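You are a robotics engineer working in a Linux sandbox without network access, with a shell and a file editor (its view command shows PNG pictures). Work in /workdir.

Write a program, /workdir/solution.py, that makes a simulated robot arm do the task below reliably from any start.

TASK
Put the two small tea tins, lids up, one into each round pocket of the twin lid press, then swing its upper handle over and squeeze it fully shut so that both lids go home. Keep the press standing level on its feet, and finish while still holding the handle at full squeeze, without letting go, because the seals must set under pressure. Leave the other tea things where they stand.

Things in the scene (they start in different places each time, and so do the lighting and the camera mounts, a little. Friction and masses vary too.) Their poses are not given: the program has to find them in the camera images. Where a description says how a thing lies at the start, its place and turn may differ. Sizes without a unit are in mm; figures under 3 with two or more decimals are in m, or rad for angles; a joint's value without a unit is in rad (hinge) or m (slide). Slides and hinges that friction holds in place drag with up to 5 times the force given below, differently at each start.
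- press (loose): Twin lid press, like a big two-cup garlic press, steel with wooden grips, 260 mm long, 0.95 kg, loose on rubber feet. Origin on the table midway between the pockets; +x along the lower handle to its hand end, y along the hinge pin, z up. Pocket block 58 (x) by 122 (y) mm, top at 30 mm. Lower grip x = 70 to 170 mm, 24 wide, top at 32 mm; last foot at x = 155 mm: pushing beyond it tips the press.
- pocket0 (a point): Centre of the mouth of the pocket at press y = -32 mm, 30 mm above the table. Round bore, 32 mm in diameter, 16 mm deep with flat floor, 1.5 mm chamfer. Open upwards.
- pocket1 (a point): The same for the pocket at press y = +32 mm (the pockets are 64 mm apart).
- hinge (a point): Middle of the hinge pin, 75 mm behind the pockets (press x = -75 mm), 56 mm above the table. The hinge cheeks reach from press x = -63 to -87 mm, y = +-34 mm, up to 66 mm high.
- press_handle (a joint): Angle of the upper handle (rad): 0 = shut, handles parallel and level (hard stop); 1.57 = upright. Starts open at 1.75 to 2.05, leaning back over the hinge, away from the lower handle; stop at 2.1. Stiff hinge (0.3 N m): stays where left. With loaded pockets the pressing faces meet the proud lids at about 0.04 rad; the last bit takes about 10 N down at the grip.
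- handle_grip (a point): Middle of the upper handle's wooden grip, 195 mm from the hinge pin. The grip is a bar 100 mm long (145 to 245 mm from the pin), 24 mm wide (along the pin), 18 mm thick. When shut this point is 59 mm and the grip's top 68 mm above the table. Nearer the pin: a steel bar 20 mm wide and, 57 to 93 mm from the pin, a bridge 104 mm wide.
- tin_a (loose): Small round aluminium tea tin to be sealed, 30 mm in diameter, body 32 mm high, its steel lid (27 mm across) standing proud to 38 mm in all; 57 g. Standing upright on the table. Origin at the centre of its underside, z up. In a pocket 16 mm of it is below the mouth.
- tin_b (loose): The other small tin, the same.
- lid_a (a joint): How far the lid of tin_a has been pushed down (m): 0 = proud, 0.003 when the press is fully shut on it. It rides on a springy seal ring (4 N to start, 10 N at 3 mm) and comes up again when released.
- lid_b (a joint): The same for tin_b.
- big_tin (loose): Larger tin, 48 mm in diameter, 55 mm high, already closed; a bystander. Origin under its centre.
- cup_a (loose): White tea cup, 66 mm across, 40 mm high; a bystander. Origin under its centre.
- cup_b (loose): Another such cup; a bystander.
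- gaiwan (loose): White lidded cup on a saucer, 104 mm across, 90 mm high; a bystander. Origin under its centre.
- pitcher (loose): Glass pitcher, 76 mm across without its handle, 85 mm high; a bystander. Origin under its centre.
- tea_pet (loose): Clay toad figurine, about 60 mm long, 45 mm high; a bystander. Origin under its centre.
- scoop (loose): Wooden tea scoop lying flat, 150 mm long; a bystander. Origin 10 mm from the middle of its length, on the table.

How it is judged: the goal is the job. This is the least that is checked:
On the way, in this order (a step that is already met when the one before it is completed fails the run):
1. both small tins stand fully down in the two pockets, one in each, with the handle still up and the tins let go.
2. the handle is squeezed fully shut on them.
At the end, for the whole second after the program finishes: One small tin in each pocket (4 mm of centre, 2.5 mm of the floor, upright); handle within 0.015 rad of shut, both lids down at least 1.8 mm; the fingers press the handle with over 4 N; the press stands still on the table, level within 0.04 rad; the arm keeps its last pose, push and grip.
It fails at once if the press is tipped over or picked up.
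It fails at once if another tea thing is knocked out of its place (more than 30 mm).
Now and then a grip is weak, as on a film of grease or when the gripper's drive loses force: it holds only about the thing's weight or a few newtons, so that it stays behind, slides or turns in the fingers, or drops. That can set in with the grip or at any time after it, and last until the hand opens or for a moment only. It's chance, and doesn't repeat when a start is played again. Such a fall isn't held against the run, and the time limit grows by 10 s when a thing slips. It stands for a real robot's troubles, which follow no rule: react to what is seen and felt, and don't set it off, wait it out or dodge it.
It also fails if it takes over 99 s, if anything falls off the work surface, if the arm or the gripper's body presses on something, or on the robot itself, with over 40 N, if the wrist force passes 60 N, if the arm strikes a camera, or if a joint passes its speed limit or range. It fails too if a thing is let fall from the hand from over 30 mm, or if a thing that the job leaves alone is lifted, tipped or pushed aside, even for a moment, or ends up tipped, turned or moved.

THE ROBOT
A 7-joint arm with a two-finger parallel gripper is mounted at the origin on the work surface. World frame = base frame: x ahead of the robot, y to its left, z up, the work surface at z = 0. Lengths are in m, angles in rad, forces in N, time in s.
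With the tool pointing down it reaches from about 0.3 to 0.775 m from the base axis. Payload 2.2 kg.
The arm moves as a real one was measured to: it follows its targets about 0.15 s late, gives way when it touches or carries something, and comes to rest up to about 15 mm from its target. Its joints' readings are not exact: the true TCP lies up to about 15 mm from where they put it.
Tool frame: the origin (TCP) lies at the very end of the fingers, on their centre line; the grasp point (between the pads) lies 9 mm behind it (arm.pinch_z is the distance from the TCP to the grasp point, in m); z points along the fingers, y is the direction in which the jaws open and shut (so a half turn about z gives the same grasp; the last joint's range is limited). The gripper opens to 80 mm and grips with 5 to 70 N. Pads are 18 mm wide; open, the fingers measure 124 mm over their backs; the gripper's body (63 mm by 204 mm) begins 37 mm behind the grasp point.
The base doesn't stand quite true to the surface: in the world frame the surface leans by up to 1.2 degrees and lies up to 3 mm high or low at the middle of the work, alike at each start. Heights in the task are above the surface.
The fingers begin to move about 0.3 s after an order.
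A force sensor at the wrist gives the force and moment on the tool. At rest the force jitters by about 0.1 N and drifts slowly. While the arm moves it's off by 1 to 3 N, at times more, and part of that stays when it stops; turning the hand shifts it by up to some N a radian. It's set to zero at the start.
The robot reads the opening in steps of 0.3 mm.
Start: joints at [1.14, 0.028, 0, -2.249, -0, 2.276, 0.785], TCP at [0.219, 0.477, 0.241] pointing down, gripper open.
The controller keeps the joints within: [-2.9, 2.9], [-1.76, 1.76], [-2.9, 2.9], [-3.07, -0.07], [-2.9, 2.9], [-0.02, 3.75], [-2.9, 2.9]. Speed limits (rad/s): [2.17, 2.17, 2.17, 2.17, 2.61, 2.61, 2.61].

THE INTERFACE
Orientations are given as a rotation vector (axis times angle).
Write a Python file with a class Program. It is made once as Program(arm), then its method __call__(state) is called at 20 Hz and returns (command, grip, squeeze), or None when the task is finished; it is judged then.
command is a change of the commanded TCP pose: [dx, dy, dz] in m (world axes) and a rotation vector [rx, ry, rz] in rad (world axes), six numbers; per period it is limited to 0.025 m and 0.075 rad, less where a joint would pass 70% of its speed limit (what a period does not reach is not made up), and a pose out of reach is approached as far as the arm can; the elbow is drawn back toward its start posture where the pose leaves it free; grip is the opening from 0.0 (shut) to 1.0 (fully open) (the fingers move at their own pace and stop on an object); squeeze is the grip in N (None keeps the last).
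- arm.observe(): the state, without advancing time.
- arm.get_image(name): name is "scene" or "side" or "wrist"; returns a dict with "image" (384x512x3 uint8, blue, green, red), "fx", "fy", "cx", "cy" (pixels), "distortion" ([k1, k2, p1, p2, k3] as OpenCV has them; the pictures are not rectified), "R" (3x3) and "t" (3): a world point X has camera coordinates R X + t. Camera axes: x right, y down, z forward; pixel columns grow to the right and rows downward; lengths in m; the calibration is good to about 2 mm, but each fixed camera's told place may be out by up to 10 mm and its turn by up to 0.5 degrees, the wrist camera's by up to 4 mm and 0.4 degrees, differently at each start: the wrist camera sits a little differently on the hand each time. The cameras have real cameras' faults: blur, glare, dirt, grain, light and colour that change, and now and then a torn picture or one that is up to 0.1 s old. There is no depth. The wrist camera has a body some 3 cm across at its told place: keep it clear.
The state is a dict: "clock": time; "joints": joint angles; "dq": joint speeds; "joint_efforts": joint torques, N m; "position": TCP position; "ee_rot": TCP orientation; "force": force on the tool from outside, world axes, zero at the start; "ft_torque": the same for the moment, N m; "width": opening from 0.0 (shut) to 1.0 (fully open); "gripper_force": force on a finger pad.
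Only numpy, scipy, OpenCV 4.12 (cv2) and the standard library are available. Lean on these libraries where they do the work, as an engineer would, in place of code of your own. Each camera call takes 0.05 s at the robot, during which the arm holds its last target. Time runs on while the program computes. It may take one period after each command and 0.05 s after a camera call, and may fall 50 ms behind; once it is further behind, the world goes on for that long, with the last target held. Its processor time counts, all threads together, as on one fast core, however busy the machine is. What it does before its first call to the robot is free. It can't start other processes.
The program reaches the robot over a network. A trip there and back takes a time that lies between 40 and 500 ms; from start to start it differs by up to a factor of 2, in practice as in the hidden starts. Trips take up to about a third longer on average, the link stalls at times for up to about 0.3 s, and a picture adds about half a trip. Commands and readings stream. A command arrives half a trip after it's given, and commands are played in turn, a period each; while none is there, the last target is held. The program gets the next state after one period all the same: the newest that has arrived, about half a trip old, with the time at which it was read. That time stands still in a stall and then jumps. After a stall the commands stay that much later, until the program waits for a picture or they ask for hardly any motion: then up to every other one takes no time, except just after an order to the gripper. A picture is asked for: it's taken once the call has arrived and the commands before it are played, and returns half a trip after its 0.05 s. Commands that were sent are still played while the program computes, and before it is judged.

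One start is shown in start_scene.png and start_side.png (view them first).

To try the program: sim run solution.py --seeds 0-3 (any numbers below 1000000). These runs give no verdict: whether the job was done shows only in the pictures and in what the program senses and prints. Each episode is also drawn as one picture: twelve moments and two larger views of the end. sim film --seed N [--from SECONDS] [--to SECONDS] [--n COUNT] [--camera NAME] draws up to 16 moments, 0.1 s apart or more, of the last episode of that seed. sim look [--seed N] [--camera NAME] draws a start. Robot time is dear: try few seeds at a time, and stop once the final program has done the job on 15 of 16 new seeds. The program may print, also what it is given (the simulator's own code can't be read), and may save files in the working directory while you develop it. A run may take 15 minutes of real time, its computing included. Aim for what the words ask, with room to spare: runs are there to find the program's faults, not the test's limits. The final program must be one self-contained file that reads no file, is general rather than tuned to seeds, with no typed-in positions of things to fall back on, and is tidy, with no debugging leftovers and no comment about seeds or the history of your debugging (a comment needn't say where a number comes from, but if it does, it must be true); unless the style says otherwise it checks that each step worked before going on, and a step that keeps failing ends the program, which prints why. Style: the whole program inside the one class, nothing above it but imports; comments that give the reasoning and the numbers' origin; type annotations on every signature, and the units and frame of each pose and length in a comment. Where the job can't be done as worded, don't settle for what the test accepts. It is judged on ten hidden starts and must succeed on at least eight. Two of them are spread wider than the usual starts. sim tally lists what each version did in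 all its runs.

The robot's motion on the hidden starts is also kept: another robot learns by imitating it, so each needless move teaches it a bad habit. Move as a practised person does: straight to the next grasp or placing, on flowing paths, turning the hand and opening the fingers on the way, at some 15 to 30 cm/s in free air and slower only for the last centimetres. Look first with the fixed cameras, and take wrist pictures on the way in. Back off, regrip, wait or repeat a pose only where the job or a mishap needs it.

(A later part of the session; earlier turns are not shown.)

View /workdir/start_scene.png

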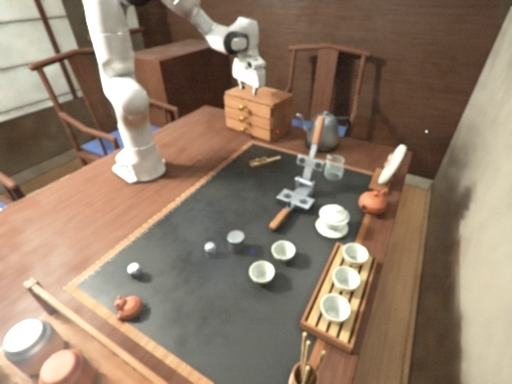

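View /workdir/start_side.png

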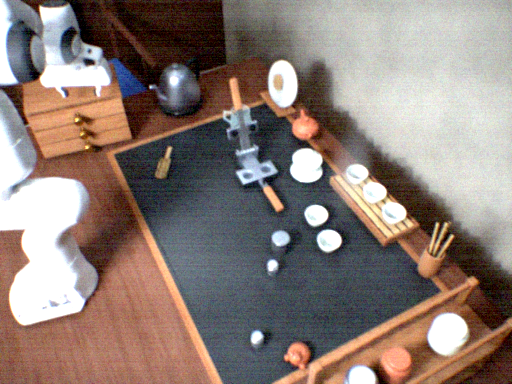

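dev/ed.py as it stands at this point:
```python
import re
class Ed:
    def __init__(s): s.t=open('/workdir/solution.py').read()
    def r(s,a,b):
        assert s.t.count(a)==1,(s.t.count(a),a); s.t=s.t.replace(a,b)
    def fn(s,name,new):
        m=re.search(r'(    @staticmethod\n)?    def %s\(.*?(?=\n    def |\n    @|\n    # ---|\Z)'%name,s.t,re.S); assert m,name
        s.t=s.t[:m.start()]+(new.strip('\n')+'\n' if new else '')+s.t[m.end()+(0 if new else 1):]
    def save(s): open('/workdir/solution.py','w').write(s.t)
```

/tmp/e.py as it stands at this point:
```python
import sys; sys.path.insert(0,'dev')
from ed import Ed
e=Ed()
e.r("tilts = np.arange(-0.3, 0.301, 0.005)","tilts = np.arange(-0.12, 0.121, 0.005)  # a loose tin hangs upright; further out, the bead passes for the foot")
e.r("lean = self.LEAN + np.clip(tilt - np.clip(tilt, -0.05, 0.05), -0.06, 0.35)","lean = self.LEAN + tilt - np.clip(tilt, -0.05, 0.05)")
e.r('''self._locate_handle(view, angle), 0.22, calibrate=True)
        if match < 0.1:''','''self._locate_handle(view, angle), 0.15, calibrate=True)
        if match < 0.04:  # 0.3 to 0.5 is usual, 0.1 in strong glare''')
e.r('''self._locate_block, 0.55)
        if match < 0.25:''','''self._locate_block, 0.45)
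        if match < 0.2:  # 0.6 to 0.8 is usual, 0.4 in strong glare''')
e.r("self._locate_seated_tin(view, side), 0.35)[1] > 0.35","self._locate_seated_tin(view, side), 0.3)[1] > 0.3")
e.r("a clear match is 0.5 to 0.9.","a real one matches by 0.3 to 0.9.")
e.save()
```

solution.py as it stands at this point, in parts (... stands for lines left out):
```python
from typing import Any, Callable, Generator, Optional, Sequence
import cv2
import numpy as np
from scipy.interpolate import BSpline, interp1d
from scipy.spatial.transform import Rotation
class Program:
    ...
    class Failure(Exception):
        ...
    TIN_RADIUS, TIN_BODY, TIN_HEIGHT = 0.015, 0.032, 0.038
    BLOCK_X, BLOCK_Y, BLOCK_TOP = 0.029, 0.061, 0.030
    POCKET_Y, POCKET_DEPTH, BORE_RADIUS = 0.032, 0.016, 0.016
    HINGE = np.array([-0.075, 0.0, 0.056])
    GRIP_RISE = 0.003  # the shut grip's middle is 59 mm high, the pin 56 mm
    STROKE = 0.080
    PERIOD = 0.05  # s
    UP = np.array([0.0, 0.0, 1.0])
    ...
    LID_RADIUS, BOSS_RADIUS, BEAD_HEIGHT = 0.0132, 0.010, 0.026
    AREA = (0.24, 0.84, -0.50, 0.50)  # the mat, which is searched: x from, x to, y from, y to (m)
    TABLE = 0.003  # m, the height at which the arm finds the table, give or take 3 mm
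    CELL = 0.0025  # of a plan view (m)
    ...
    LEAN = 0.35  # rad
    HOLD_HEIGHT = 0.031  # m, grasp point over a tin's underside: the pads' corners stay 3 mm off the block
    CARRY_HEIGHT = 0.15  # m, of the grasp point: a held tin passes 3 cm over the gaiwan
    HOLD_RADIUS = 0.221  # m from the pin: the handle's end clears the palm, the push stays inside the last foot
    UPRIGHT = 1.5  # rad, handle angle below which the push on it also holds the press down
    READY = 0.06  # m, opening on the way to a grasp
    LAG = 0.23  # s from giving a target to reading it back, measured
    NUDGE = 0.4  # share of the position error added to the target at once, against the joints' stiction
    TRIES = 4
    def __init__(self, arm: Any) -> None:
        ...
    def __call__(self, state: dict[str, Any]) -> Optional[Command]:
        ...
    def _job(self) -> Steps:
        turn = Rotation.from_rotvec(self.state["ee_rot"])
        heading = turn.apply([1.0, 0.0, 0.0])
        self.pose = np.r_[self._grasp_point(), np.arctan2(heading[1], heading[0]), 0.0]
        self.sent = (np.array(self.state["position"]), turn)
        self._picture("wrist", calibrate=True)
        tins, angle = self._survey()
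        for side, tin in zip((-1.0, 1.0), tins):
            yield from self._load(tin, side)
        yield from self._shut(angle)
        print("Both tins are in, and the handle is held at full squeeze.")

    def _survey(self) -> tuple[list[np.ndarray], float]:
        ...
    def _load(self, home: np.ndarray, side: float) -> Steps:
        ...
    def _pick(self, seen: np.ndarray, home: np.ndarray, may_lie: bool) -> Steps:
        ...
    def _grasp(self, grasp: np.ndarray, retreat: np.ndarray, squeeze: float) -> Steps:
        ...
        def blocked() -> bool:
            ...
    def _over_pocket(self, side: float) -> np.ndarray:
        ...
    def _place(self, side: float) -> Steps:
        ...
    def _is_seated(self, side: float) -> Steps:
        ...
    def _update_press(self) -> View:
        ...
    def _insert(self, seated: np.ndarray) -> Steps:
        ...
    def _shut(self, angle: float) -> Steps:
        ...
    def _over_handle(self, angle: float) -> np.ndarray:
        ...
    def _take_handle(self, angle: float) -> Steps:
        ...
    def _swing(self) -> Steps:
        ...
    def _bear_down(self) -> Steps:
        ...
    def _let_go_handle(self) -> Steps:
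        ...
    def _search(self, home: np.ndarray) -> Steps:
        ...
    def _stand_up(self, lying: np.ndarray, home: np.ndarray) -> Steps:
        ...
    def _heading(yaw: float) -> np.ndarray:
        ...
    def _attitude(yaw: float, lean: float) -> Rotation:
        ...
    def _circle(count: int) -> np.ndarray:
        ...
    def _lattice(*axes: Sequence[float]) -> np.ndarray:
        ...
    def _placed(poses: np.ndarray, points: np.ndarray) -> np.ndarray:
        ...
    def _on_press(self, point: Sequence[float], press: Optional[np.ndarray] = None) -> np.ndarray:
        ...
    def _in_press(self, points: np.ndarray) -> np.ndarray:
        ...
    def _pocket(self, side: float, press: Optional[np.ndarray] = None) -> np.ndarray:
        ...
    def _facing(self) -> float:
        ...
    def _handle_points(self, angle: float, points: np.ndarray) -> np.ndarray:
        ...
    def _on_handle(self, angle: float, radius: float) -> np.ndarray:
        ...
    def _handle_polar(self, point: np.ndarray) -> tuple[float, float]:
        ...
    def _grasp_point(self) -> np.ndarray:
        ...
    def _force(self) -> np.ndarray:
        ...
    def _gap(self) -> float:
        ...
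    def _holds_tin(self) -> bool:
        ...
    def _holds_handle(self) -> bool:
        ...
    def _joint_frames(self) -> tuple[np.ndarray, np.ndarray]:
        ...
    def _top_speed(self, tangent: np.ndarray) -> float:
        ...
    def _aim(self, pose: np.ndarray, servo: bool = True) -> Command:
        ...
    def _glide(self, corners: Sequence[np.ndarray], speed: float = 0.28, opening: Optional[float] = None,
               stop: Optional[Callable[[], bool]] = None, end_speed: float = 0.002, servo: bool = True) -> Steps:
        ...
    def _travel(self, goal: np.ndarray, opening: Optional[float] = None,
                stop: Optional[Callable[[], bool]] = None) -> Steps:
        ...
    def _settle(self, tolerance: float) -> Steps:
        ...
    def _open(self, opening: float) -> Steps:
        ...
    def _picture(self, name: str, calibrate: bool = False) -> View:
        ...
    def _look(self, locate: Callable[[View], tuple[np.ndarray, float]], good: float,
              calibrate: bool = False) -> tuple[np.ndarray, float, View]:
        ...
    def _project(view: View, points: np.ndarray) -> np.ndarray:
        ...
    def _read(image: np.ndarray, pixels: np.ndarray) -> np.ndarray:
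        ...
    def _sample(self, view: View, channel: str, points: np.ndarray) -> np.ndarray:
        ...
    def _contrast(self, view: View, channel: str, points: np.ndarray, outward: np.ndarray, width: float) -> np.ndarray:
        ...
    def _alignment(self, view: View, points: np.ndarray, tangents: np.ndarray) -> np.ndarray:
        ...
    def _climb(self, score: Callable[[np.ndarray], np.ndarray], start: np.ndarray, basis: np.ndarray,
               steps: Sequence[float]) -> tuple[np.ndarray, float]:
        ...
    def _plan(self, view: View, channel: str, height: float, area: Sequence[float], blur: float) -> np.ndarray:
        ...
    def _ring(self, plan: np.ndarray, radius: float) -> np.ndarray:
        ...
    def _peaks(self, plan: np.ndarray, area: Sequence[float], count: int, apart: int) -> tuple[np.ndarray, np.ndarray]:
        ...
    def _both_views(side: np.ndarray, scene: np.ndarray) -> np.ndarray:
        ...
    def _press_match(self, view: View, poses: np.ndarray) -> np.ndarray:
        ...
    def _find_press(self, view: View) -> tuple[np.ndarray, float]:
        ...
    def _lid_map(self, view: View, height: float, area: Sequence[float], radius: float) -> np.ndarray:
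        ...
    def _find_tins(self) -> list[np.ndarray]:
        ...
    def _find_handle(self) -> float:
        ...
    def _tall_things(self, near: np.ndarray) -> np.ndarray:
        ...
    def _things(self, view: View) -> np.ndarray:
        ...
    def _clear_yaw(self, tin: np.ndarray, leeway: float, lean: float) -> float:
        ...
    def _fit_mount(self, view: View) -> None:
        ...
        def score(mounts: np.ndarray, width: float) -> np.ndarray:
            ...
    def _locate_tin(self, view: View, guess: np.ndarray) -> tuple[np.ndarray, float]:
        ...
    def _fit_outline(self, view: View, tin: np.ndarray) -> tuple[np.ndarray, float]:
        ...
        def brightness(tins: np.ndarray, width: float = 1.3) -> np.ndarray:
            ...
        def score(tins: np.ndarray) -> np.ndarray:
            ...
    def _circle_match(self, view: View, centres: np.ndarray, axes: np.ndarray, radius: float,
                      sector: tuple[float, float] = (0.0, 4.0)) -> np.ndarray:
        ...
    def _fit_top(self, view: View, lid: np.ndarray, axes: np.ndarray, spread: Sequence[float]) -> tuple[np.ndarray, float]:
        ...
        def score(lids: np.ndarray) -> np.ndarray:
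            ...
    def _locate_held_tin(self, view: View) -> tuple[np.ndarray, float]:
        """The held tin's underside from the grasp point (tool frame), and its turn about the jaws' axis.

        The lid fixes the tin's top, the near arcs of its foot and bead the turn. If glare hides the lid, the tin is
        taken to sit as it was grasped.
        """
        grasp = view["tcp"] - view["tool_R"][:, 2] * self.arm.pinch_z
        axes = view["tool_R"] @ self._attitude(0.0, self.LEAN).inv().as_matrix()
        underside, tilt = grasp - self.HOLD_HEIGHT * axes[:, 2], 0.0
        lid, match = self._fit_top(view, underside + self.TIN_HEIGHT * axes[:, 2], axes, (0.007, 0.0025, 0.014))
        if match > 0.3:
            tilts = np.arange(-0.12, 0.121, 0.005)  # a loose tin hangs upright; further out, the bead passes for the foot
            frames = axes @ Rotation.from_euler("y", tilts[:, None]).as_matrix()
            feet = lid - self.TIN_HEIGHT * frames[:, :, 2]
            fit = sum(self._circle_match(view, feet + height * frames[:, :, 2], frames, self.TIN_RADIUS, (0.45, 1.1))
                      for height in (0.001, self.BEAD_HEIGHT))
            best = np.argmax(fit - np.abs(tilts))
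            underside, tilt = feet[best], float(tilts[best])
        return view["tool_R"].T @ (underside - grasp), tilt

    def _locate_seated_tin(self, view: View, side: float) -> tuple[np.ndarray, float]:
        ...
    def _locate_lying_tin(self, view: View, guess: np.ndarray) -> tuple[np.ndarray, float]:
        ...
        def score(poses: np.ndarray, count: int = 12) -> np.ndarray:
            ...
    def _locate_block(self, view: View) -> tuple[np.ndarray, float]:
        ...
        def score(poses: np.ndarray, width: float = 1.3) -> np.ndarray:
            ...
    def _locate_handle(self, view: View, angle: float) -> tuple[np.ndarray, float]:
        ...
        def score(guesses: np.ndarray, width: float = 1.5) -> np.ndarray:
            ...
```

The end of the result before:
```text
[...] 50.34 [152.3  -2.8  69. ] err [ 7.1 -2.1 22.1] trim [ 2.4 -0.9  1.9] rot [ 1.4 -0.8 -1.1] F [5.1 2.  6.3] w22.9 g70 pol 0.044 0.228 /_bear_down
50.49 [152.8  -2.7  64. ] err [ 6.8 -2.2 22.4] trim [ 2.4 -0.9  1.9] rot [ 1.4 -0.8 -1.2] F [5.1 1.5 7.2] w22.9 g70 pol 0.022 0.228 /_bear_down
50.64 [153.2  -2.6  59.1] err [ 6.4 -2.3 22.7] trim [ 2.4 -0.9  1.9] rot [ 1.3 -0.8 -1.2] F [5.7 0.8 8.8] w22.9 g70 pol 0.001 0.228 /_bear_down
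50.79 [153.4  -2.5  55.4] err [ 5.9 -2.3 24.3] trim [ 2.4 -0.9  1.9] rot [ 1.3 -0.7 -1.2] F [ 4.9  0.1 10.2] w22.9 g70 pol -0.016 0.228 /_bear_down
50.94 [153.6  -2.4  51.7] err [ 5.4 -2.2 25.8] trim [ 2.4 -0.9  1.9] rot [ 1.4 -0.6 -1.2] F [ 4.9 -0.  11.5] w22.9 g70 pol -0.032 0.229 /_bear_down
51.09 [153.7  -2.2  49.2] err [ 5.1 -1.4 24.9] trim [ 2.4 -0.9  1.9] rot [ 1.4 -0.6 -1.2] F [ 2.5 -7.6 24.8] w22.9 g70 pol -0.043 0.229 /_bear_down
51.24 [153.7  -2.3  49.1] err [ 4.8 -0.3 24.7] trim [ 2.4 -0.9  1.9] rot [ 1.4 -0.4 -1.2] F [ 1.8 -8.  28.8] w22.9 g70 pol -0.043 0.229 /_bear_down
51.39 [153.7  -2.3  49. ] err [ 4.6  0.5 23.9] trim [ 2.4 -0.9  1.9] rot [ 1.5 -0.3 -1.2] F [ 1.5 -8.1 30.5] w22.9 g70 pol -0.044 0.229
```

```bash
cd /workdir; cat dev/kin.py dev/paths.py; cat dev/t4.py | head -40
```

```text
from off import *
np.set_printoptions(precision=2)
DH=[(0,.333,0),(0,0,-np.pi/2),(0,.316,np.pi/2),(.0825,0,np.pi/2),(-.0825,.384,-np.pi/2),(0,0,np.pi/2),(.088,0,np.pi/2)]
Q0=np.array([1.14,.028,0,-2.249,0,2.276,.785]); VM=np.array([2.17]*4+[2.61]*3)
LO=np.array([-2.9,-1.76,-2.9,-3.07,-2.9,-.02,-2.9]);HI=np.array([2.9,1.76,2.9,-.07,2.9,3.75,2.9])
def fk(q):
    T=np.eye(4);o=[];z=[]
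    for (a,d,al),t in zip(DH,q):
        c,s,ca,sa=np.cos(t),np.sin(t),np.cos(al),np.sin(al)
        T=T@np.array([[c,-s,0,a],[s*ca,c*ca,-sa,-sa*d],[s*sa,c*sa,ca,ca*d],[0,0,0,1]]);o.append(T[:3,3]);z.append(T[:3,2])
    p=T[:3,3]+T[:3,2]*(.107+.1122); c=np.sqrt(.5); R=T[:3,:3]@np.array([[c,c,0],[-c,c,0],[0,0,1]])
    o,z=np.array(o),np.array(z)
    return p,R,np.r_[np.cross(z,p-o).T,z.T],o
def step(q,p,R,k):
    q0=q
    for it in range(3):
        pp,RR,J,_=fk(q); e=np.r_[p-pp,Ro.from_matrix(R@RR.T).as_rotvec()]
        Ji=J.T@np.linalg.inv(J@J.T+1e-4*np.eye(6)); q=q+Ji@e
        if it==0: q=q+k*(np.eye(7)-np.linalg.pinv(J)@J)@(Q0-q)
    return q
if __name__=='__main__':
  a,P=mk()
  for r in sys.argv[1:]:
    log,pics,ev=pickle.load(open('data/run_%s.pkl'%r,'rb'))
    print(fk(log[0][0]['joints'])[0]-log[0][0]['position'])
    res={}
    for k in(0,.002,.005,.01,.02,.05):
        q=Q0.copy(); res[k]=[]
        for s,pose,tr,ph,pr in log:
            q=step(q,s['position'],Ro.from_rotvec(s['ee_rot']).as_matrix(),k); res[k].append(q)
        print(k,np.abs(np.array(res[k])-[l[0]['joints'] for l in log]).mean(0))
    for i in range(0,len(log),25): print('%.1f'%log[i][0]['clock'],log[i][0]['position'],log[i][0]['joints'],res[0][i][[0,2]],res[.01][i][[0,2]],res[.05][i][[0,2]])
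from kin import *
def trial(rng,k,**kw):
    a,P=mk()
    for n,v in kw.items(): setattr(P,n,v)
    press=np.array([rng.uniform(.42,.68),rng.uniform(-.07,.26),0,np.radians(rng.uniform(-135,-42))])
    tins=sorted([np.array([rng.uniform(.31,.66),rng.uniform(-.44,-.17),0]) for _ in range(2)],key=lambda t:np.linalg.norm(t-press[:3])); ang=rng.uniform(1.75,2.05)
    P.press=press.copy(); P.press_seen=press.copy()
    if np.linalg.norm(P._on_handle(ang,.195)[:2])>.79: return None
    P._picture=lambda *a,**k:None; P._survey=lambda:(tins,ang); P._locate_tin=lambda v,g:g
    P.fixed=[{'thing':0}]*2; P._sample=lambda v,c,pts:np.zeros(pts.shape[:2]); cy=P._clear_yaw
    P._clear_yaw=lambda t,w,l: cy(t,w+np.clip(rng.normal()*.3*l,-l,l)*(rng.random()<.5)*(1 if l<1 else .8),l if l>1 else .09)
    P._locate_held_tin=lambda v:(P._attitude(0,.35).inv().apply([0,0,-.03]),0.); P._locate_block=lambda v:True; P._is_seated=lambda *a:True
    P._locate_handle=lambda v,a,*r:(a,np.zeros(3)); P._holds_tin=P._holds_handle=lambda:True
    def nop(*a,**k): yield P._aim(P.pose)
    P._close=P._open=P._bear_down=nop
    def ins(s): yield from P._glide([s],speed=.05); return True
    P._insert=ins
    q=Q0.copy(); p,R,_,_=fk(q); Q=[]; t=0; hist=[(p,R)]*5; dmin=1; low=1
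    H=np.array([P._on_handle(ang,r) for r in np.linspace(.15,.245,6)]); B=np.array([P._on_press(P._handle_points(ang,np.array([r,y,-.008]))) for r in(.057,.075,.093) for y in(-.05,-.025,0,.025,.05)])
    while 1:
        st=dict(clock=t,position=hist[-5][0],ee_rot=Ro.from_matrix(hist[-5][1]).as_rotvec(),force=np.zeros(3),width=.3,joints=Q[-5] if len(Q)>5 else Q0,gripper_force=0)
        g=P.steps; names=[]
        while g is not None and g.gi_frame is not None: names.append(g.gi_code.co_name); g=g.gi_yieldfrom
        import io,contextlib
        with contextlib.redirect_stdout(io.StringIO()): r=P(st)
        if r is None or '_swing' in names and P._handle_polar(P.pose[:3])[0]<.15: break
        p=p+r[0][:3]; R=Ro.from_rotvec(r[0][3:]).as_matrix()@R; q=step(q,p,R,k); Q.append(q); hist.append((p,R)); t+=.05
        if '_swing' not in names and (('_take_handle' not in names) or not hasattr(P,'seenh')):
            L=(np.r_[H,B]-p)@R
            d=min(np.linalg.norm(np.maximum(np.abs(L-c)-h,0),axis=1).min() for c,h in(([0,0,-.023],[.01,.05,.023]),([0,0,-.1],[.032,.102,.054]),([.075,-.019,-.092],[.015]*3)))-.01
            if '_take_handle' in names and '_settle' in names: P.seenh=1
            if d<dmin: dmin,where=d,names[2:4]
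    Q=np.array(Q); v=(np.abs(np.diff(Q,axis=0))/.05/VM)
    return dict(flip=Q[:,2].min(),lim=np.minimum(Q-LO,HI-Q).min(),lj=np.minimum(Q-LO,HI-Q).min(0).argmin(),j4=Q[:,3].max(),v=v.max(),vj=np.unravel_index(v.argmax(),v.shape),d=dmin,where=where,press=press,tins=tins,T=t)
if __name__=='__main__':
  kw=eval(sys.argv[1]); bad=0;n=0
  for s in range(int(sys.argv[2]),int(sys.argv[3])):
    r=trial(np.random.default_rng(s),kw.get('k',.002),**kw)
    if r:
        n+=1
        if r['flip']<-1.4 or r['lim']<.15 or r['v']>.6 or r['d']<.012 or r['j4']>-.75: print(s,{k:(round(float(v),3) if np.isscalar(v) else v) for k,v in r.items()})
  print(kw,n)
from off import *
ims=[]
fs=sorted(glob.glob('data/snap*'))
for k in (0,5,6,7,17,2,16,4):
    d=pickle.load(open(fs[k],'rb')); a,P=mk(); a.d=d; a.state=d['state']; P._survey()
    y=P._clear_yaw(P._pocket(1),P._facing(),.45); print(k,P.cost)
    c=P.press; area=(c[0]-.2,c[0]+.25,c[1]-.2,c[1]+.3)
    row=[]
    for v in P.fixed:
        v['col']=v['image'].astype('f')
        row.append(P._plan(v,'col',.075,area,.1)); row.append(np.dstack([P._plan(v,'thing',.075,area,.1)*255]*3))
    ims.append(np.hstack([r[::-1,::-1] for r in row]).clip(0,255).astype('u1'))
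tile(ims,2,'pics/a.png')
a,P=mk(); ims=[]
for r in '16824 16825 16832 12571'.split():
    log,pics,ev=pickle.load(open('data/run_%s.pkl'%r,'rb')); c=pics[-2]; P.press=c['press']
    im=cv2.GaussianBlur(c['image'].astype('f'),(0,0),.7); c['orange']=(im[...,2]-im[...,0])/(im.mean(2)+20)
    g=c['tcp']-c['tool_R'][:,2]*.0088; x=P._locate_handle(c,P._handle_polar(g)[0]+.02); print(r,P.hfit*1000,P.hscore,P._handle_polar(g),(x[1]-g)*1000)
    im=big(c,1); dots(P,c,im,P._placed(P.press[None],P._handle_points(x[0],P._lattice((.145,.17,.2,.22),(-.012,.012),(-.009,.009))))[0]+x[1]-P._on_handle(x[0],.221),s=1); ims.append(im)
tile(ims,4,'pics/b.png')
```

```bash
cd /workdir; cat > dev/paths2.py <<'E'
from kin import *
import io,contextlib
def trial(rng,k=.002):
    a,P=mk()
    press=np.array([rng.uniform(.40,.74),rng.uniform(-.12,.32),0,np.radians(rng.uniform(-140,-35))])
    P.press=press.copy(); P.press_seen=press.copy()
    tins=[]
    while len(tins)<2:
        t=np.array([rng.uniform(.27,.70),rng.uniform(-.5,-.13),0]); l=P._in_press(t)
        if np.hypot(*t[:2])<.77 and np.hypot(max(l[0]-.17,0),l[1])>.09: tins.append(t)
    tins.sort(key=lambda t:np.linalg.norm(t-press[:3])); ang=rng.uniform(1.7,2.1)
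    if np.linalg.norm(P._on_handle(ang,.195)[:2])>.80: return None
    P._picture=lambda *a,**k:None; P._survey=lambda:(tins,ang); P._locate_tin=lambda v,g:(g,1.)
    P.fixed=[0,0]; P._things=lambda v:0; P._project=lambda v,p:p; P._read=lambda im,p:np.zeros(p.shape[:2]); P._tall_things=lambda t:np.zeros((0,2))
    P._locate_held_tin=lambda v:(P._attitude(0,.35).inv().apply([0,0,-.03]),0.); P._locate_block=lambda v:(press.copy(),1.); P._locate_seated_tin=lambda *a:(0,1.)
    P._locate_handle=lambda v,a:(P._on_handle(a,.221),1.); P._holds_tin=P._holds_handle=lambda:True
    def nop(*a,**k): yield P._aim(P.pose); return True
    P._open=P._bear_down=nop
    def ins(s): yield from P._glide([s],speed=.05); return True
    P._insert=ins
    q=Q0.copy(); p,R,_,_=fk(q); Q=[]; t=0; hist=[(p,R)]*5; dmin=1; err=0; ymin=1; where=ew=None; gap=.06
    H=np.array([P._on_handle(ang,r) for r in np.linspace(.15,.245,6)]); B=np.array([P._on_press(P._handle_points(ang,np.array([r,y,-.008]))) for r in(.057,.075,.093) for y in(-.05,-.025,0,.025,.05)])
    while 1:
        st=dict(clock=t,position=hist[-5][0],ee_rot=Ro.from_matrix(hist[-5][1]).as_rotvec(),force=np.zeros(3),width=gap/.08,joints=Q[-5] if len(Q)>5 else Q0,gripper_force=9)
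        g=P.steps; names=[]
        while g is not None and g.gi_frame is not None: names.append(g.gi_code.co_name); g=g.gi_yieldfrom
        if '_swing' in names:
            n=P._handle_polar(P._grasp_point())[0]; st['force']=8*min(1,1.2*np.sin(n))*(np.cos(n)*P._heading(press[3])+np.sin(n)*P.UP)
        with contextlib.redirect_stdout(io.StringIO()) as o: r=P(st)
        if r is None or 'did not' in o.getvalue(): break
        gap=max(r[1]*.08,.025)
        p=p+r[0][:3]; R=Ro.from_rotvec(r[0][3:]).as_matrix()@R; q=np.clip(step(q,p,R,k),LO,HI); Q.append(q); pp,RR,_,oo=fk(q); hist.append((pp,RR)); t+=.05
        if np.linalg.norm(pp-p)>err: err=np.linalg.norm(pp-p); ew=names[1:4]
        E=pp+np.array([[-.05,0,-.24],[0,-.105,-.07],[0,.105,-.07],[.09,-.019,-.092]])@RR.T; E=E[E[:,2]<.25]
        if len(E): ymin=min(ymin,E[:,1].min())
        if '_swing' not in names and (('_take_handle' not in names) or not hasattr(P,'seenh')):
            L=(np.r_[H,B]-p)@R
            d=min(np.linalg.norm(np.maximum(np.abs(L-c)-h,0),axis=1).min() for c,h in(([0,0,-.023],[.01,.05,.023]),([0,0,-.1],[.032,.102,.054]),([.075,-.019,-.092],[.015]*3)))-.01
            if '_take_handle' in names and '_settle' in names: P.seenh=1
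            if d<dmin: dmin,where=d,names[1:4]
    Q=np.array(Q); v=(np.abs(np.diff(Q,axis=0))/.05/VM)
    return dict(msg=o.getvalue()[:12],flip=Q[:,2].min(),lim=np.minimum(Q-LO,HI-Q).min(),lj=np.minimum(Q-LO,HI-Q).min(0).argmin(),j4=Q[:,3].max(),v=v.max(),d=dmin,where=where,err=err,ew=ew,ymin=ymin,press=press,ang=ang,tins=tins,T=t)
from multiprocessing import Pool
def f(s): return s,trial(np.random.default_rng(s))
n=0
for s,r in Pool(4).map(f,range(160)):
    if r:
        n+=1
        if r['flip']<-1.4 or r['lim']<.1 or r['v']>.68 or r['d']<.008 or r['err']>.004 or r['ymin']<-.56 or not r['msg'].startswith('Both'): print(s,{k:(round(float(v),3) if isinstance(v,(float,np.number)) else v) for k,v in r.items()})
print(n)
E
time OMP_NUM_THREADS=1 python3 dev/paths2.py
```

```text
4 {'msg': 'The grip on ', 'flip': -0.702, 'lim': 0.263, 'lj': 3.0, 'j4': -0.333, 'v': 4.037, 'd': 0.008, 'where': ['_load', '_place', 'ins'], 'err': 0.018, 'ew': ['_shut', '_swing'], 'ymin': -0.376, 'press': array([ 0.72,  0.1 ,  0.  , -0.65]), 'ang': 1.77, 'tins': [array([ 0.43, -0.2 ,  0.  ]), array([ 0.3 , -0.28,  0.  ])], 'T': 21.8}
10 {'msg': 'The grip on ', 'flip': -0.853, 'lim': 0.133, 'lj': 3.0, 'j4': -0.203, 'v': 3.437, 'd': 0.019, 'where': ['_shut', '_take_handle', '_settle'], 'err': 0.014, 'ew': ['_shut', '_swing'], 'ymin': -0.412, 'press': array([ 0.73, -0.03,  0.  , -0.93]), 'ang': 2.037, 'tins': [array([ 0.33, -0.25,  0.  ]), array([ 0.33, -0.31,  0.  ])], 'T': 22.65}
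13 {'msg': 'Both tins ar', 'flip': -0.674, 'lim': 0.59, 'lj': 1.0, 'j4': -0.903, 'v': 0.429, 'd': 0.003, 'where': ['_shut', '_glide'], 'err': 0.0, 'ew': ['_shut', '_glide'], 'ymin': -0.523, 'press': array([ 0.69,  0.26,  0.  , -0.96]), 'ang': 1.701, 'tins': [array([ 0.68, -0.27,  0.  ]), array([ 0.38, -0.47,  0.  ])], 'T': 26.2}
31 {'msg': 'Both tins ar', 'flip': -0.871, 'lim': 0.568, 'lj': 1.0, 'j4': -0.888, 'v': 0.413, 'd': 0.008, 'where': ['_load', '_place', 'ins'], 'err': 0.0, 'ew': ['_shut', '_swing'], 'ymin': -0.525, 'press': array([ 0.71, -0.09,  0.  , -1.21]), 'ang': 1.771, 'tins': [array([ 0.47, -0.25,  0.  ]), array([ 0.29, -0.48,  0.  ])], 'T': 24.2}
63 {'msg': 'Both tins ar', 'flip': -1.355, 'lim': 0.455, 'lj': 3.0, 'j4': -1.292, 'v': 1.211, 'd': 0.019, 'where': ['_load', '_place', 'ins'], 'err': 0.0, 'ew': ['_load', '_pick', '_travel'], 'ymin': -0.529, 'press': array([ 0.59,  0.32,  0.  , -2.08]), 'ang': 1.815, 'tins': [array([ 0.34, -0.36,  0.  ]), array([ 0.49, -0.43,  0.  ])], 'T': 25.1}
79 {'msg': 'The grip on ', 'flip': -0.931, 'lim': 0.132, 'lj': 3.0, 'j4': -0.202, 'v': 3.644, 'd': 0.013, 'where': ['_load', '_place', 'ins'], 'err': 0.019, 'ew': ['_shut', '_swing'], 'ymin': -0.53, 'press': array([ 0.71, -0.09,  0.  , -0.75]), 'ang': 1.85, 'tins': [array([ 0.32, -0.32,  0.  ]), array([ 0.29, -0.47,  0.  ])], 'T': 24.75}
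119 {'msg': 'The grip on ', 'flip': -0.792, 'lim': 0.286, 'lj': 3.0, 'j4': -0.356, 'v': 2.176, 'd': 0.003, 'where': ['_shut', '_glide'], 'err': 0.007, 'ew': ['_shut', '_swing'], 'ymin': -0.394, 'press': array([ 0.73,  0.2 ,  0.  , -0.94]), 'ang': 1.707, 'tins': [array([ 0.33, -0.22,  0.  ]), array([ 0.28, -0.29,  0.  ])], 'T': 23.25}
126 {'msg': 'Both tins ar', 'flip': -1.078, 'lim': 0.117, 'lj': 3.0, 'j4': -1.346, 'v': 0.789, 'd': 0.013, 'where': ['_load', '_pick', '_travel'], 'err': 0.0, 'ew': ['_load', '_place', '_travel'], 'ymin': -0.405, 'press': array([ 0.4 ,  0.29,  0.  , -2.32]), 'ang': 1.75, 'tins': [array([ 0.31, -0.2 ,  0.  ]), array([ 0.67, -0.3 ,  0.  ])], 'T': 23.75}
156 {'msg': 'Both tins ar', 'flip': -0.897, 'lim': 0.418, 'lj': 3.0, 'j4': -1.646, 'v': 0.622, 'd': 0.002, 'where': ['_load', '_place', '_travel'], 'err': 0.0, 'ew': ['_shut', '_swing'], 'ymin': -0.504, 'press': array([ 0.45, -0.12,  0.  , -2.27]), 'ang': 1.994, 'tins': [array([ 0.59, -0.16,  0.  ]), array([ 0.3 , -0.41,  0.  ])], 'T': 20.85}
158 {'msg': 'Both tins ar', 'flip': -0.646, 'lim': 0.62, 'lj': 1.0, 'j4': -0.913, 'v': 0.339, 'd': 0.006, 'where': ['_load', '_place', 'ins'], 'err': 0.0, 'ew': ['_shut', '_glide'], 'ymin': -0.433, 'press': array([ 0.73,  0.22,  0.  , -1.35]), 'ang': 1.744, 'tins': [array([ 0.53, -0.22,  0.  ]), array([ 0.64, -0.31,  0.  ])], 'T': 22.0}
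144

real	0m18.621s
user	1m7.130s
sys	0m0.129s
```

```bash
cd /workdir; cat > /tmp/e.py <<'E'
import sys; sys.path.insert(0,'dev')
from ed import Ed
e=Ed()
e.r('''        print("Both tins are in, and the handle is held at full squeeze.")''','''        print(f"Both tins are in, and the handle is held shut with {(self._force() - self.rest)[2]:.0f} N.")''')
e.r('''            tilts = np.arange(-0.12, 0.121, 0.005)  # a loose tin hangs upright; further out, the bead passes for the foot
''','''            # A loose tin hangs upright, and at larger turns the bead would pass for the foot.
            tilts = np.arange(-0.12, 0.121, 0.005)
''')
e.save()
E
python3 /tmp/e.py; awk 'length>122{print FILENAME":"FNR": "length}' solution.py; python3 - <<'E'
import ast,re
t=open('/workdir/solution.py').read(); m=ast.parse(t)
for n in ast.walk(m):
    if isinstance(n,ast.FunctionDef):
        if n.returns is None or any(a.annotation is None for a in n.args.args if a.arg!='self'): print('unannotated',n.name)
        if len(re.findall(r'\b'+n.name+r'\b',t))<2: print('unused',n.name)
for c in set(re.findall(r'\b[A-Z_]{3,}\b',t)):
    if len(re.findall(r'\b'+c+r'\b',t))<2: print('once',c)
E
sed -n 122,215p solution.py
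```

```text
solution.py:380: 131
solution.py:888: 127
solution.py:894: 123
solution.py:895: 126
solution.py:910: 128
solution.py:957: 127
solution.py:959: 127
solution.py:965: 128
solution.py:967: 127
solution.py:987: 124
solution.py:996: 128
unused __init__
unused __call__
once MORPH_ELLIPSE
once ZXY
once INTER_LINEAR
        for attempt in range(self.TRIES + 2):
            if not places:
                places = yield from self._search(home)
            if (yield from self._pick(places.pop(0), home, may_lie=attempt > 0)):
                if (yield from self._place(side)):
                    return
                print("The tin slipped or is not seated; looking for it.")
                places = []
        raise self.Failure("a tin could not be brought into its pocket")

    def _pick(self, seen: np.ndarray, home: np.ndarray, may_lie: bool) -> Steps:
        """Grasps the tin seen at `seen`; returns whether it is between the fingers.

        If it `may_lie` on its side, and does, it is first stood up at `home`, where there is room.
        """
        by_handle = np.linalg.norm(self._in_press(seen)[:2] - self.HINGE[:2]) < 0.16
        yaw = self._clear_yaw(seen, 0.45 if by_handle else np.pi, self.LEAN)
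        # From 5 cm over the grasp and 2 cm back, the whole tin shows beyond the fingertips.
        over = seen + self.shift - 0.02 * self._heading(yaw) + (self.HOLD_HEIGHT + 0.05) * self.UP
        yield from self._travel(np.r_[over, yaw, self.LEAN], opening=self.READY)
        yield from self._settle(0.012)
        tin, match, view = self._look(lambda view: self._locate_tin(view, seen + self.shift), 0.5, calibrate=True)
        if may_lie:
            lying, lying_match = self._locate_lying_tin(view, seen + self.shift)
            if lying_match > max(0.14, 0.4 * match):  # the ratio is under 0.3 for a standing tin
                yield from self._stand_up(lying, home)
                return (yield from self._pick(home, home, may_lie=False))
        if match < 0.35:
            return False
        if not may_lie:
            self.shift = tin - seen
        if not self.press_known:
            self.press[:3] = self.press_seen[:3] + self.shift
        grasp = np.r_[tin + self.HOLD_HEIGHT * self.UP, yaw, self.LEAN]
        yield from self._grasp(grasp, self.UP, 45.0)
        return self._holds_tin()

    def _grasp(self, grasp: np.ndarray, retreat: np.ndarray, squeeze: float) -> Steps:
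        """Comes in against the direction `retreat` to hand pose `grasp` and closes, unless something is in the way."""
        before = self._force()

        def blocked() -> bool:
            return np.linalg.norm(self._force() - before) > 6.0

        yield from self._glide([grasp + np.r_[0.035 * retreat, 0, 0], grasp], speed=0.12, stop=blocked)
        self.opening, self.squeeze = (self.opening if blocked() else 0.0), squeeze
        gaps = [self._gap()]
        while self.opening == 0.0 and len(gaps) < 2.0 / self.PERIOD:
            free = gaps[-1] > 0.036  # the arm comes to rest while the fingers close
            if free:
                self.rest = self._force()
            yield self._aim(self.pose, servo=free)
            gaps.append(self._gap())
            if gaps[-1] < 0.015 or (not free and len(gaps) > 3 and gaps[-3] - gaps[-1] < 0.0008
                                    and self.state["gripper_force"] > 2.0):
                return

    def _over_pocket(self, side: float) -> np.ndarray:
        """The hand pose, 30 mm over the mouth and 12 mm back, that shows the block's outline past a held tin."""
        yaw = self._clear_yaw(self._pocket(side, self.press_seen), 0.45, self.LEAN)
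        over = self._pocket(side) + (self.POCKET_DEPTH + self.HOLD_HEIGHT + 0.03) * self.UP
        return np.r_[over - 0.012 * self._heading(yaw), yaw, self.LEAN]

    def _place(self, side: float) -> Steps:
        """Carries the held tin to its pocket and lets go; returns whether it stands in there."""
        over = self._over_pocket(side)
        yield from self._travel(over, stop=lambda: not self._holds_tin())
        for _ in range(self.TRIES):
            yield from self._settle(0.008)
            if not self._holds_tin():
                return False
            view = self._update_press()
            self.hang, tilt = self._locate_held_tin(view)
            lean = self.LEAN + tilt - np.clip(tilt, -0.05, 0.05)  # the bore forgives 0.05 rad
            seated = np.r_[self._pocket(side) - self._attitude(over[3], lean).apply(self.hang), over[3], lean]
            inside = yield from self._insert(seated)
            self.hang = np.zeros(3)
            if inside or not self._holds_tin():  # one that slips out here may still drop in
                yield from self._open(0.044)  # this keeps the fingers 1 cm off the other tin
                return (yield from self._is_seated(side))
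            yield from self._glide([self.pose + [0, 0, 0.025, 0, 0], over], speed=0.12)
        raise self.Failure("the tin does not go into its pocket")

    def _is_seated(self, side: float) -> Steps:
        """Whether the tin just let go stands in its pocket. Glare weakens the match, so a doubt gets a second look."""
        if self._look(lambda view: self._locate_seated_tin(view, side), 0.3)[1] > 0.3:
            return True
        yield from self._glide([self.pose + [0, 0, 0.02, 0, 0], self._over_pocket(side)])
        yield from self._settle(0.008)
        view = self._update_press()
        return self._locate_seated_tin(view, side)[1] > 0.1

    def _update_press(self) -> View:
        """Takes the press's pose from a wrist picture of its block, and returns that picture."""
```

```bash
cd /workdir; for n in 380 888 894 895 910 957 959 965 967 987 996; do sed -n ${n}p solution.py; done; wc -l solution.py
```

```text
        now, then = (self._lid_map(view, self.TIN_HEIGHT, area, 0.023)[12:-12, 12:-12].max() for view in (views[0], self.fixed[0]))
        """The alignment of circles round `centres` (m, 3) in the xy planes of `axes`, over a `sector` (middle, half-width)."""
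    def _fit_top(self, view: View, lid: np.ndarray, axes: np.ndarray, spread: Sequence[float]) -> tuple[np.ndarray, float]:
        """Fits a lid's middle by its thin circles, which show even against the steel block; a real one matches by 0.3 to 0.9.
        guesses = lid + self._lattice(*(np.arange(-half, half + 1e-6, 0.0005) for half in np.divide(spread, [1, 1, 4]))) @ basis
            matches = [weight * self._alignment(view, foot + (low + share * (high - low)) * axis + sign * radius * aside, axis)
                           (0.0, self.TIN_BODY, self.TIN_RADIUS, 1.0), (self.TIN_BODY, self.TIN_HEIGHT, self.LID_RADIUS, 0.5))]
        guesses = np.r_[guess[:2], self.TABLE, 0.0] + self._lattice(aside, aside, [self.TIN_RADIUS], np.arange(32) * np.pi / 16)
        return max((self._climb(score, pose, basis, (0.001, 0.0004)) for pose in guesses[np.argsort(-score(guesses, 4))[:20]]),
        pose, _ = self._climb(lambda poses: score(poses, 4.0), guesses[score(guesses, 8.0).argmax()], basis, (0.002, 0.001))
            """Each guess is the handle's angle, and how far it is off along the pin and away from it. None is past the stop."""
1015 solution.py
```

```bash
cd /workdir; cat > /tmp/e.py <<'E'
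import sys; sys.path.insert(0,'dev')
from ed import Ed
e=Ed()
e.r("[12:-12, 12:-12].max() for view in (views[0], self.fixed[0]))","[12:-12, 12:-12].max()\n                     for view in (views[0], self.fixed[0]))")
e.r("The alignment of circles round `centres` (m, 3) in the xy planes of `axes`, over a `sector` (middle, half-width).","The alignment of circles round `centres` in the xy planes of `axes`, over `sector` (middle, half-width).")
e.r("axes: np.ndarray, spread: Sequence[float]) -> tuple","axes: np.ndarray,\n                 spread: Sequence[float]) -> tuple")
e.r("by its thin circles, which show even against the steel block; a real one matches by 0.3 to 0.9.","by its thin circles, which show even against the steel block (match 0.3 to 0.9).")
e.r('''        guesses = lid + self._lattice(*(np.arange(-half, half + 1e-6, 0.0005) for half in np.divide(spread, [1, 1, 4]))) @ basis
''','''        shifts = (np.arange(-half, half + 1e-6, 0.0005) for half in np.divide(spread, [1, 1, 4]))
        guesses = lid + self._lattice(*shifts) @ basis
''')
e.r('''            matches = [weight * self._alignment(view, foot + (low + share * (high - low)) * axis + sign * radius * aside, axis)
                       for sign in (-1, 1) for low, high, radius, weight in (
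                           (0.0, self.TIN_BODY, self.TIN_RADIUS, 1.0), (self.TIN_BODY, self.TIN_HEIGHT, self.LID_RADIUS, 0.5))]
''','''            matches = [weight * self._alignment(view, foot + (low + share * length) * axis + radius * side, axis)
                       for side in (-aside, aside) for low, length, radius, weight in flanks]
''')
e.r('''        rings = ((0.0, self.TIN_RADIUS, 1.0), (0.030''','''        flanks = ((0.0, self.TIN_BODY, self.TIN_RADIUS, 1.0),  # from which height, length, radius and weight
                  (self.TIN_BODY, self.TIN_HEIGHT - self.TIN_BODY, self.LID_RADIUS, 0.5))
        rings = ((0.0, self.TIN_RADIUS, 1.0), (0.030''')
e.r('''        aside = np.arange(-0.03, 0.031, 0.002)
        guesses = np.r_[guess[:2], self.TABLE, 0.0] + self._lattice(aside, aside, [self.TIN_RADIUS], np.arange(32) * np.pi / 16)
''','''        shifts, headings = np.arange(-0.03, 0.031, 0.002), np.arange(32) * np.pi / 16
        guesses = self._lattice(guess[0] + shifts, guess[1] + shifts, [self.TABLE + self.TIN_RADIUS], headings)
''')
e.r('''        return max((self._climb(score, pose, basis, (0.001, 0.0004)) for pose in guesses[np.argsort(-score(guesses, 4))[:20]]),
                   key=lambda fit: fit[1])''','''        best = guesses[np.argsort(-score(guesses, 4))[:20]]
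        return max((self._climb(score, pose, basis, (0.001, 0.0004)) for pose in best), key=lambda fit: fit[1])''')
e.r('''        pose, _ = self._climb(lambda poses: score(poses, 4.0), guesses[score(guesses, 8.0).argmax()], basis, (0.002, 0.001))
''','''        pose = guesses[score(guesses, 8.0).argmax()]
        pose, _ = self._climb(lambda poses: score(poses, 4.0), pose, basis, (0.002, 0.001))
''')
e.r("Each guess is the handle's angle, and how far it is off along the pin and away from it. None is past the stop.","A guess is the handle's angle (not past the stop), and how far it is off along the pin and from it.")
e.save()
E
python3 /tmp/e.py; python3 dev/t9.py && md5sum solution.py && sim run solution.py --seeds 100-107
```

```text
b2b873e27fbc4cdeb96f12e3c41d44dd  solution.py
seed 100: ran (38.93 s, 0.6 s of it while the program computed)
  peaks (forces smoothed over 0.04 s; joint_speed as a share of its limit): {'wrist_N': 26.42, 'joint_speed': 0.47}
  printed:
    The grip on the handle did not hold; taking it again.
    Both tins are in, and the handle is held shut with 25 N.
seed 101: ran (32.67 s, 0.37 s of it while the program computed)
  peaks (forces smoothed over 0.04 s; joint_speed as a share of its limit): {'wrist_N': 34.92, 'joint_speed': 0.44}
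  printed:
    Both tins are in, and the handle is held shut with 29 N.
seed 102: ran (35.33 s, 0.47 s of it while the program computed)
  peaks (forces smoothed over 0.04 s; joint_speed as a share of its limit): {'wrist_N': 31.39, 'joint_speed': 0.54}
  printed:
    Both tins are in, and the handle is held shut with 30 N.
seed 103: ran (38.43 s, 0.53 s of it while the program computed)
  peaks (forces smoothed over 0.04 s; joint_speed as a share of its limit): {'wrist_N': 26.87, 'joint_speed': 0.36}
  printed:
    Both tins are in, and the handle is held shut with 25 N.
seed 104: ran (33.56 s, 0.47 s of it while the program computed)
  peaks (forces smoothed over 0.04 s; joint_speed as a share of its limit): {'wrist_N': 29.92, 'joint_speed': 0.42}
  printed:
    Both tins are in, and the handle is held shut with 27 N.
seed 105: ran (34.96 s, 0.44 s of it while the program computed)
  peaks (forces smoothed over 0.04 s; joint_speed as a share of its limit): {'wrist_N': 27.11, 'joint_speed': 0.39}
  printed:
    Both tins are in, and the handle is held shut with 26 N.
seed 106: ran (35.55 s, 0.37 s of it while the program computed)
  peaks (forces smoothed over 0.04 s; joint_speed as a share of its limit): {'wrist_N': 32.25, 'joint_speed': 0.41}
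  printed:
    Both tins are in, and the handle is held shut with 29 N.
seed 107: ran (34.68 s, 0.39 s of it while the program computed)
  peaks (forces smoothed over 0.04 s; joint_speed as a share of its limit): {'wrist_N': 27.55, 'joint_speed': 0.32}
  printed:
    Both tins are in, and the handle is held shut with 26 N.
seed 100 drawn, picture: /workdir/pics/film_67_100.png
seed 101 drawn, picture: /workdir/pics/film_67_101.png
seed 102 drawn, picture: /workdir/pics/film_67_102.png
seed 103 drawn, picture: /workdir/pics/film_67_103.png
seed 104 drawn, picture: /workdir/pics/film_67_104.png
seed 105 drawn, picture: /workdir/pics/film_67_105.png
seed 106 drawn, picture: /workdir/pics/film_67_106.png
seed 107 drawn, picture: /workdir/pics/film_67_107.png
8 run
```

```bash
cd /workdir; sim film --seed 100 --from 25 --to 39 --n 16 --camera wrist; sim film --seed 103 --from 3 --to 33 --n 16 --camera wrist
```

View /workdir/pics/film_67_100.png

```text
picture: /workdir/pics/part_5_100.png
picture: /workdir/pics/part_6_103.png
```

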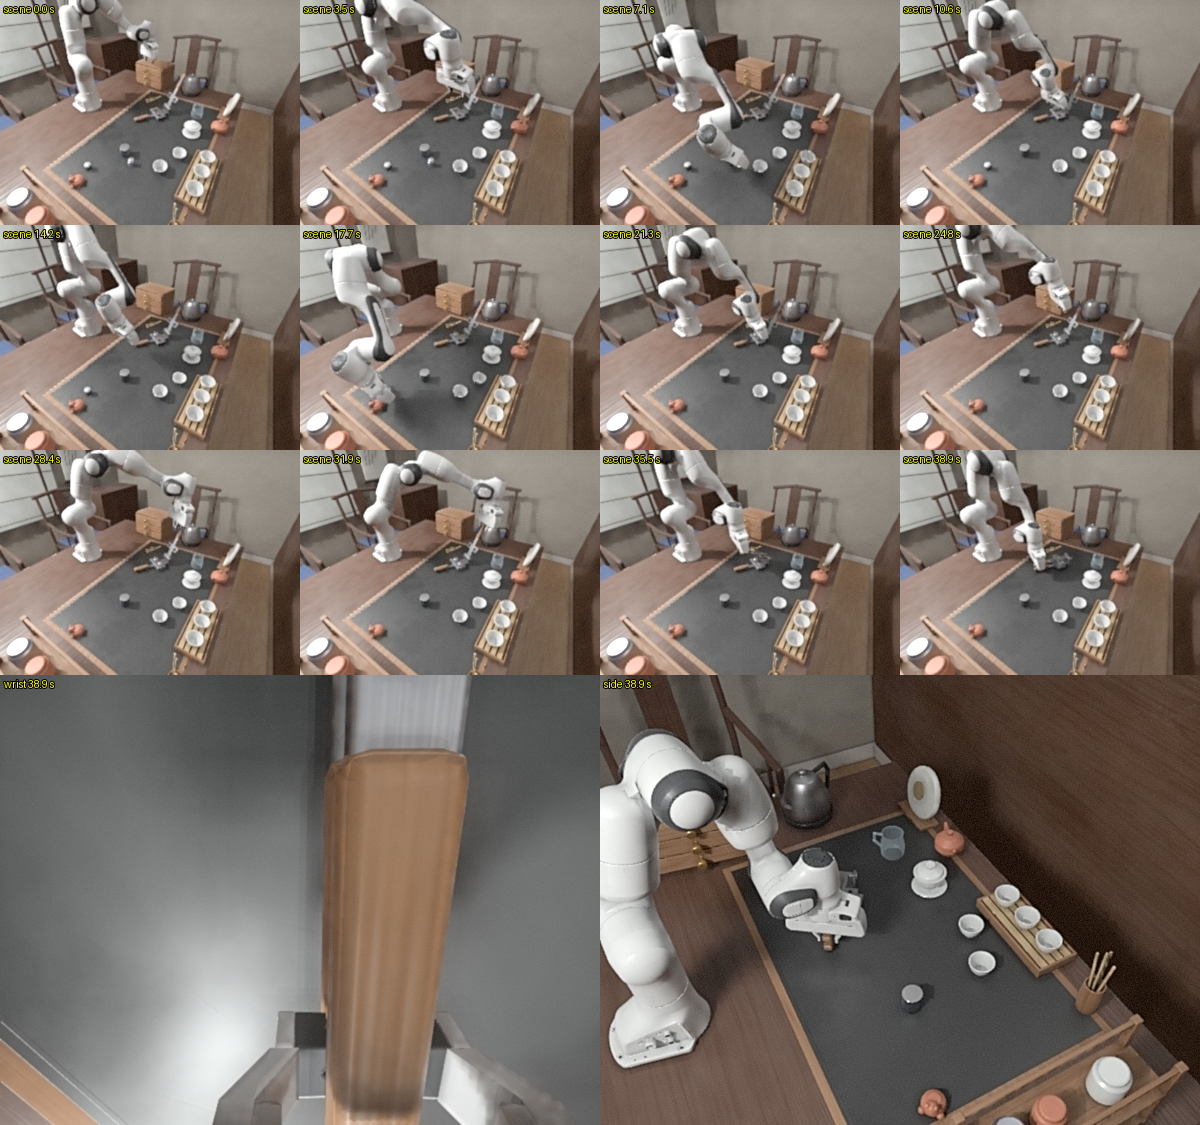

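View /workdir/pics/part_5_100.png

View /workdir/pics/part_6_103.png

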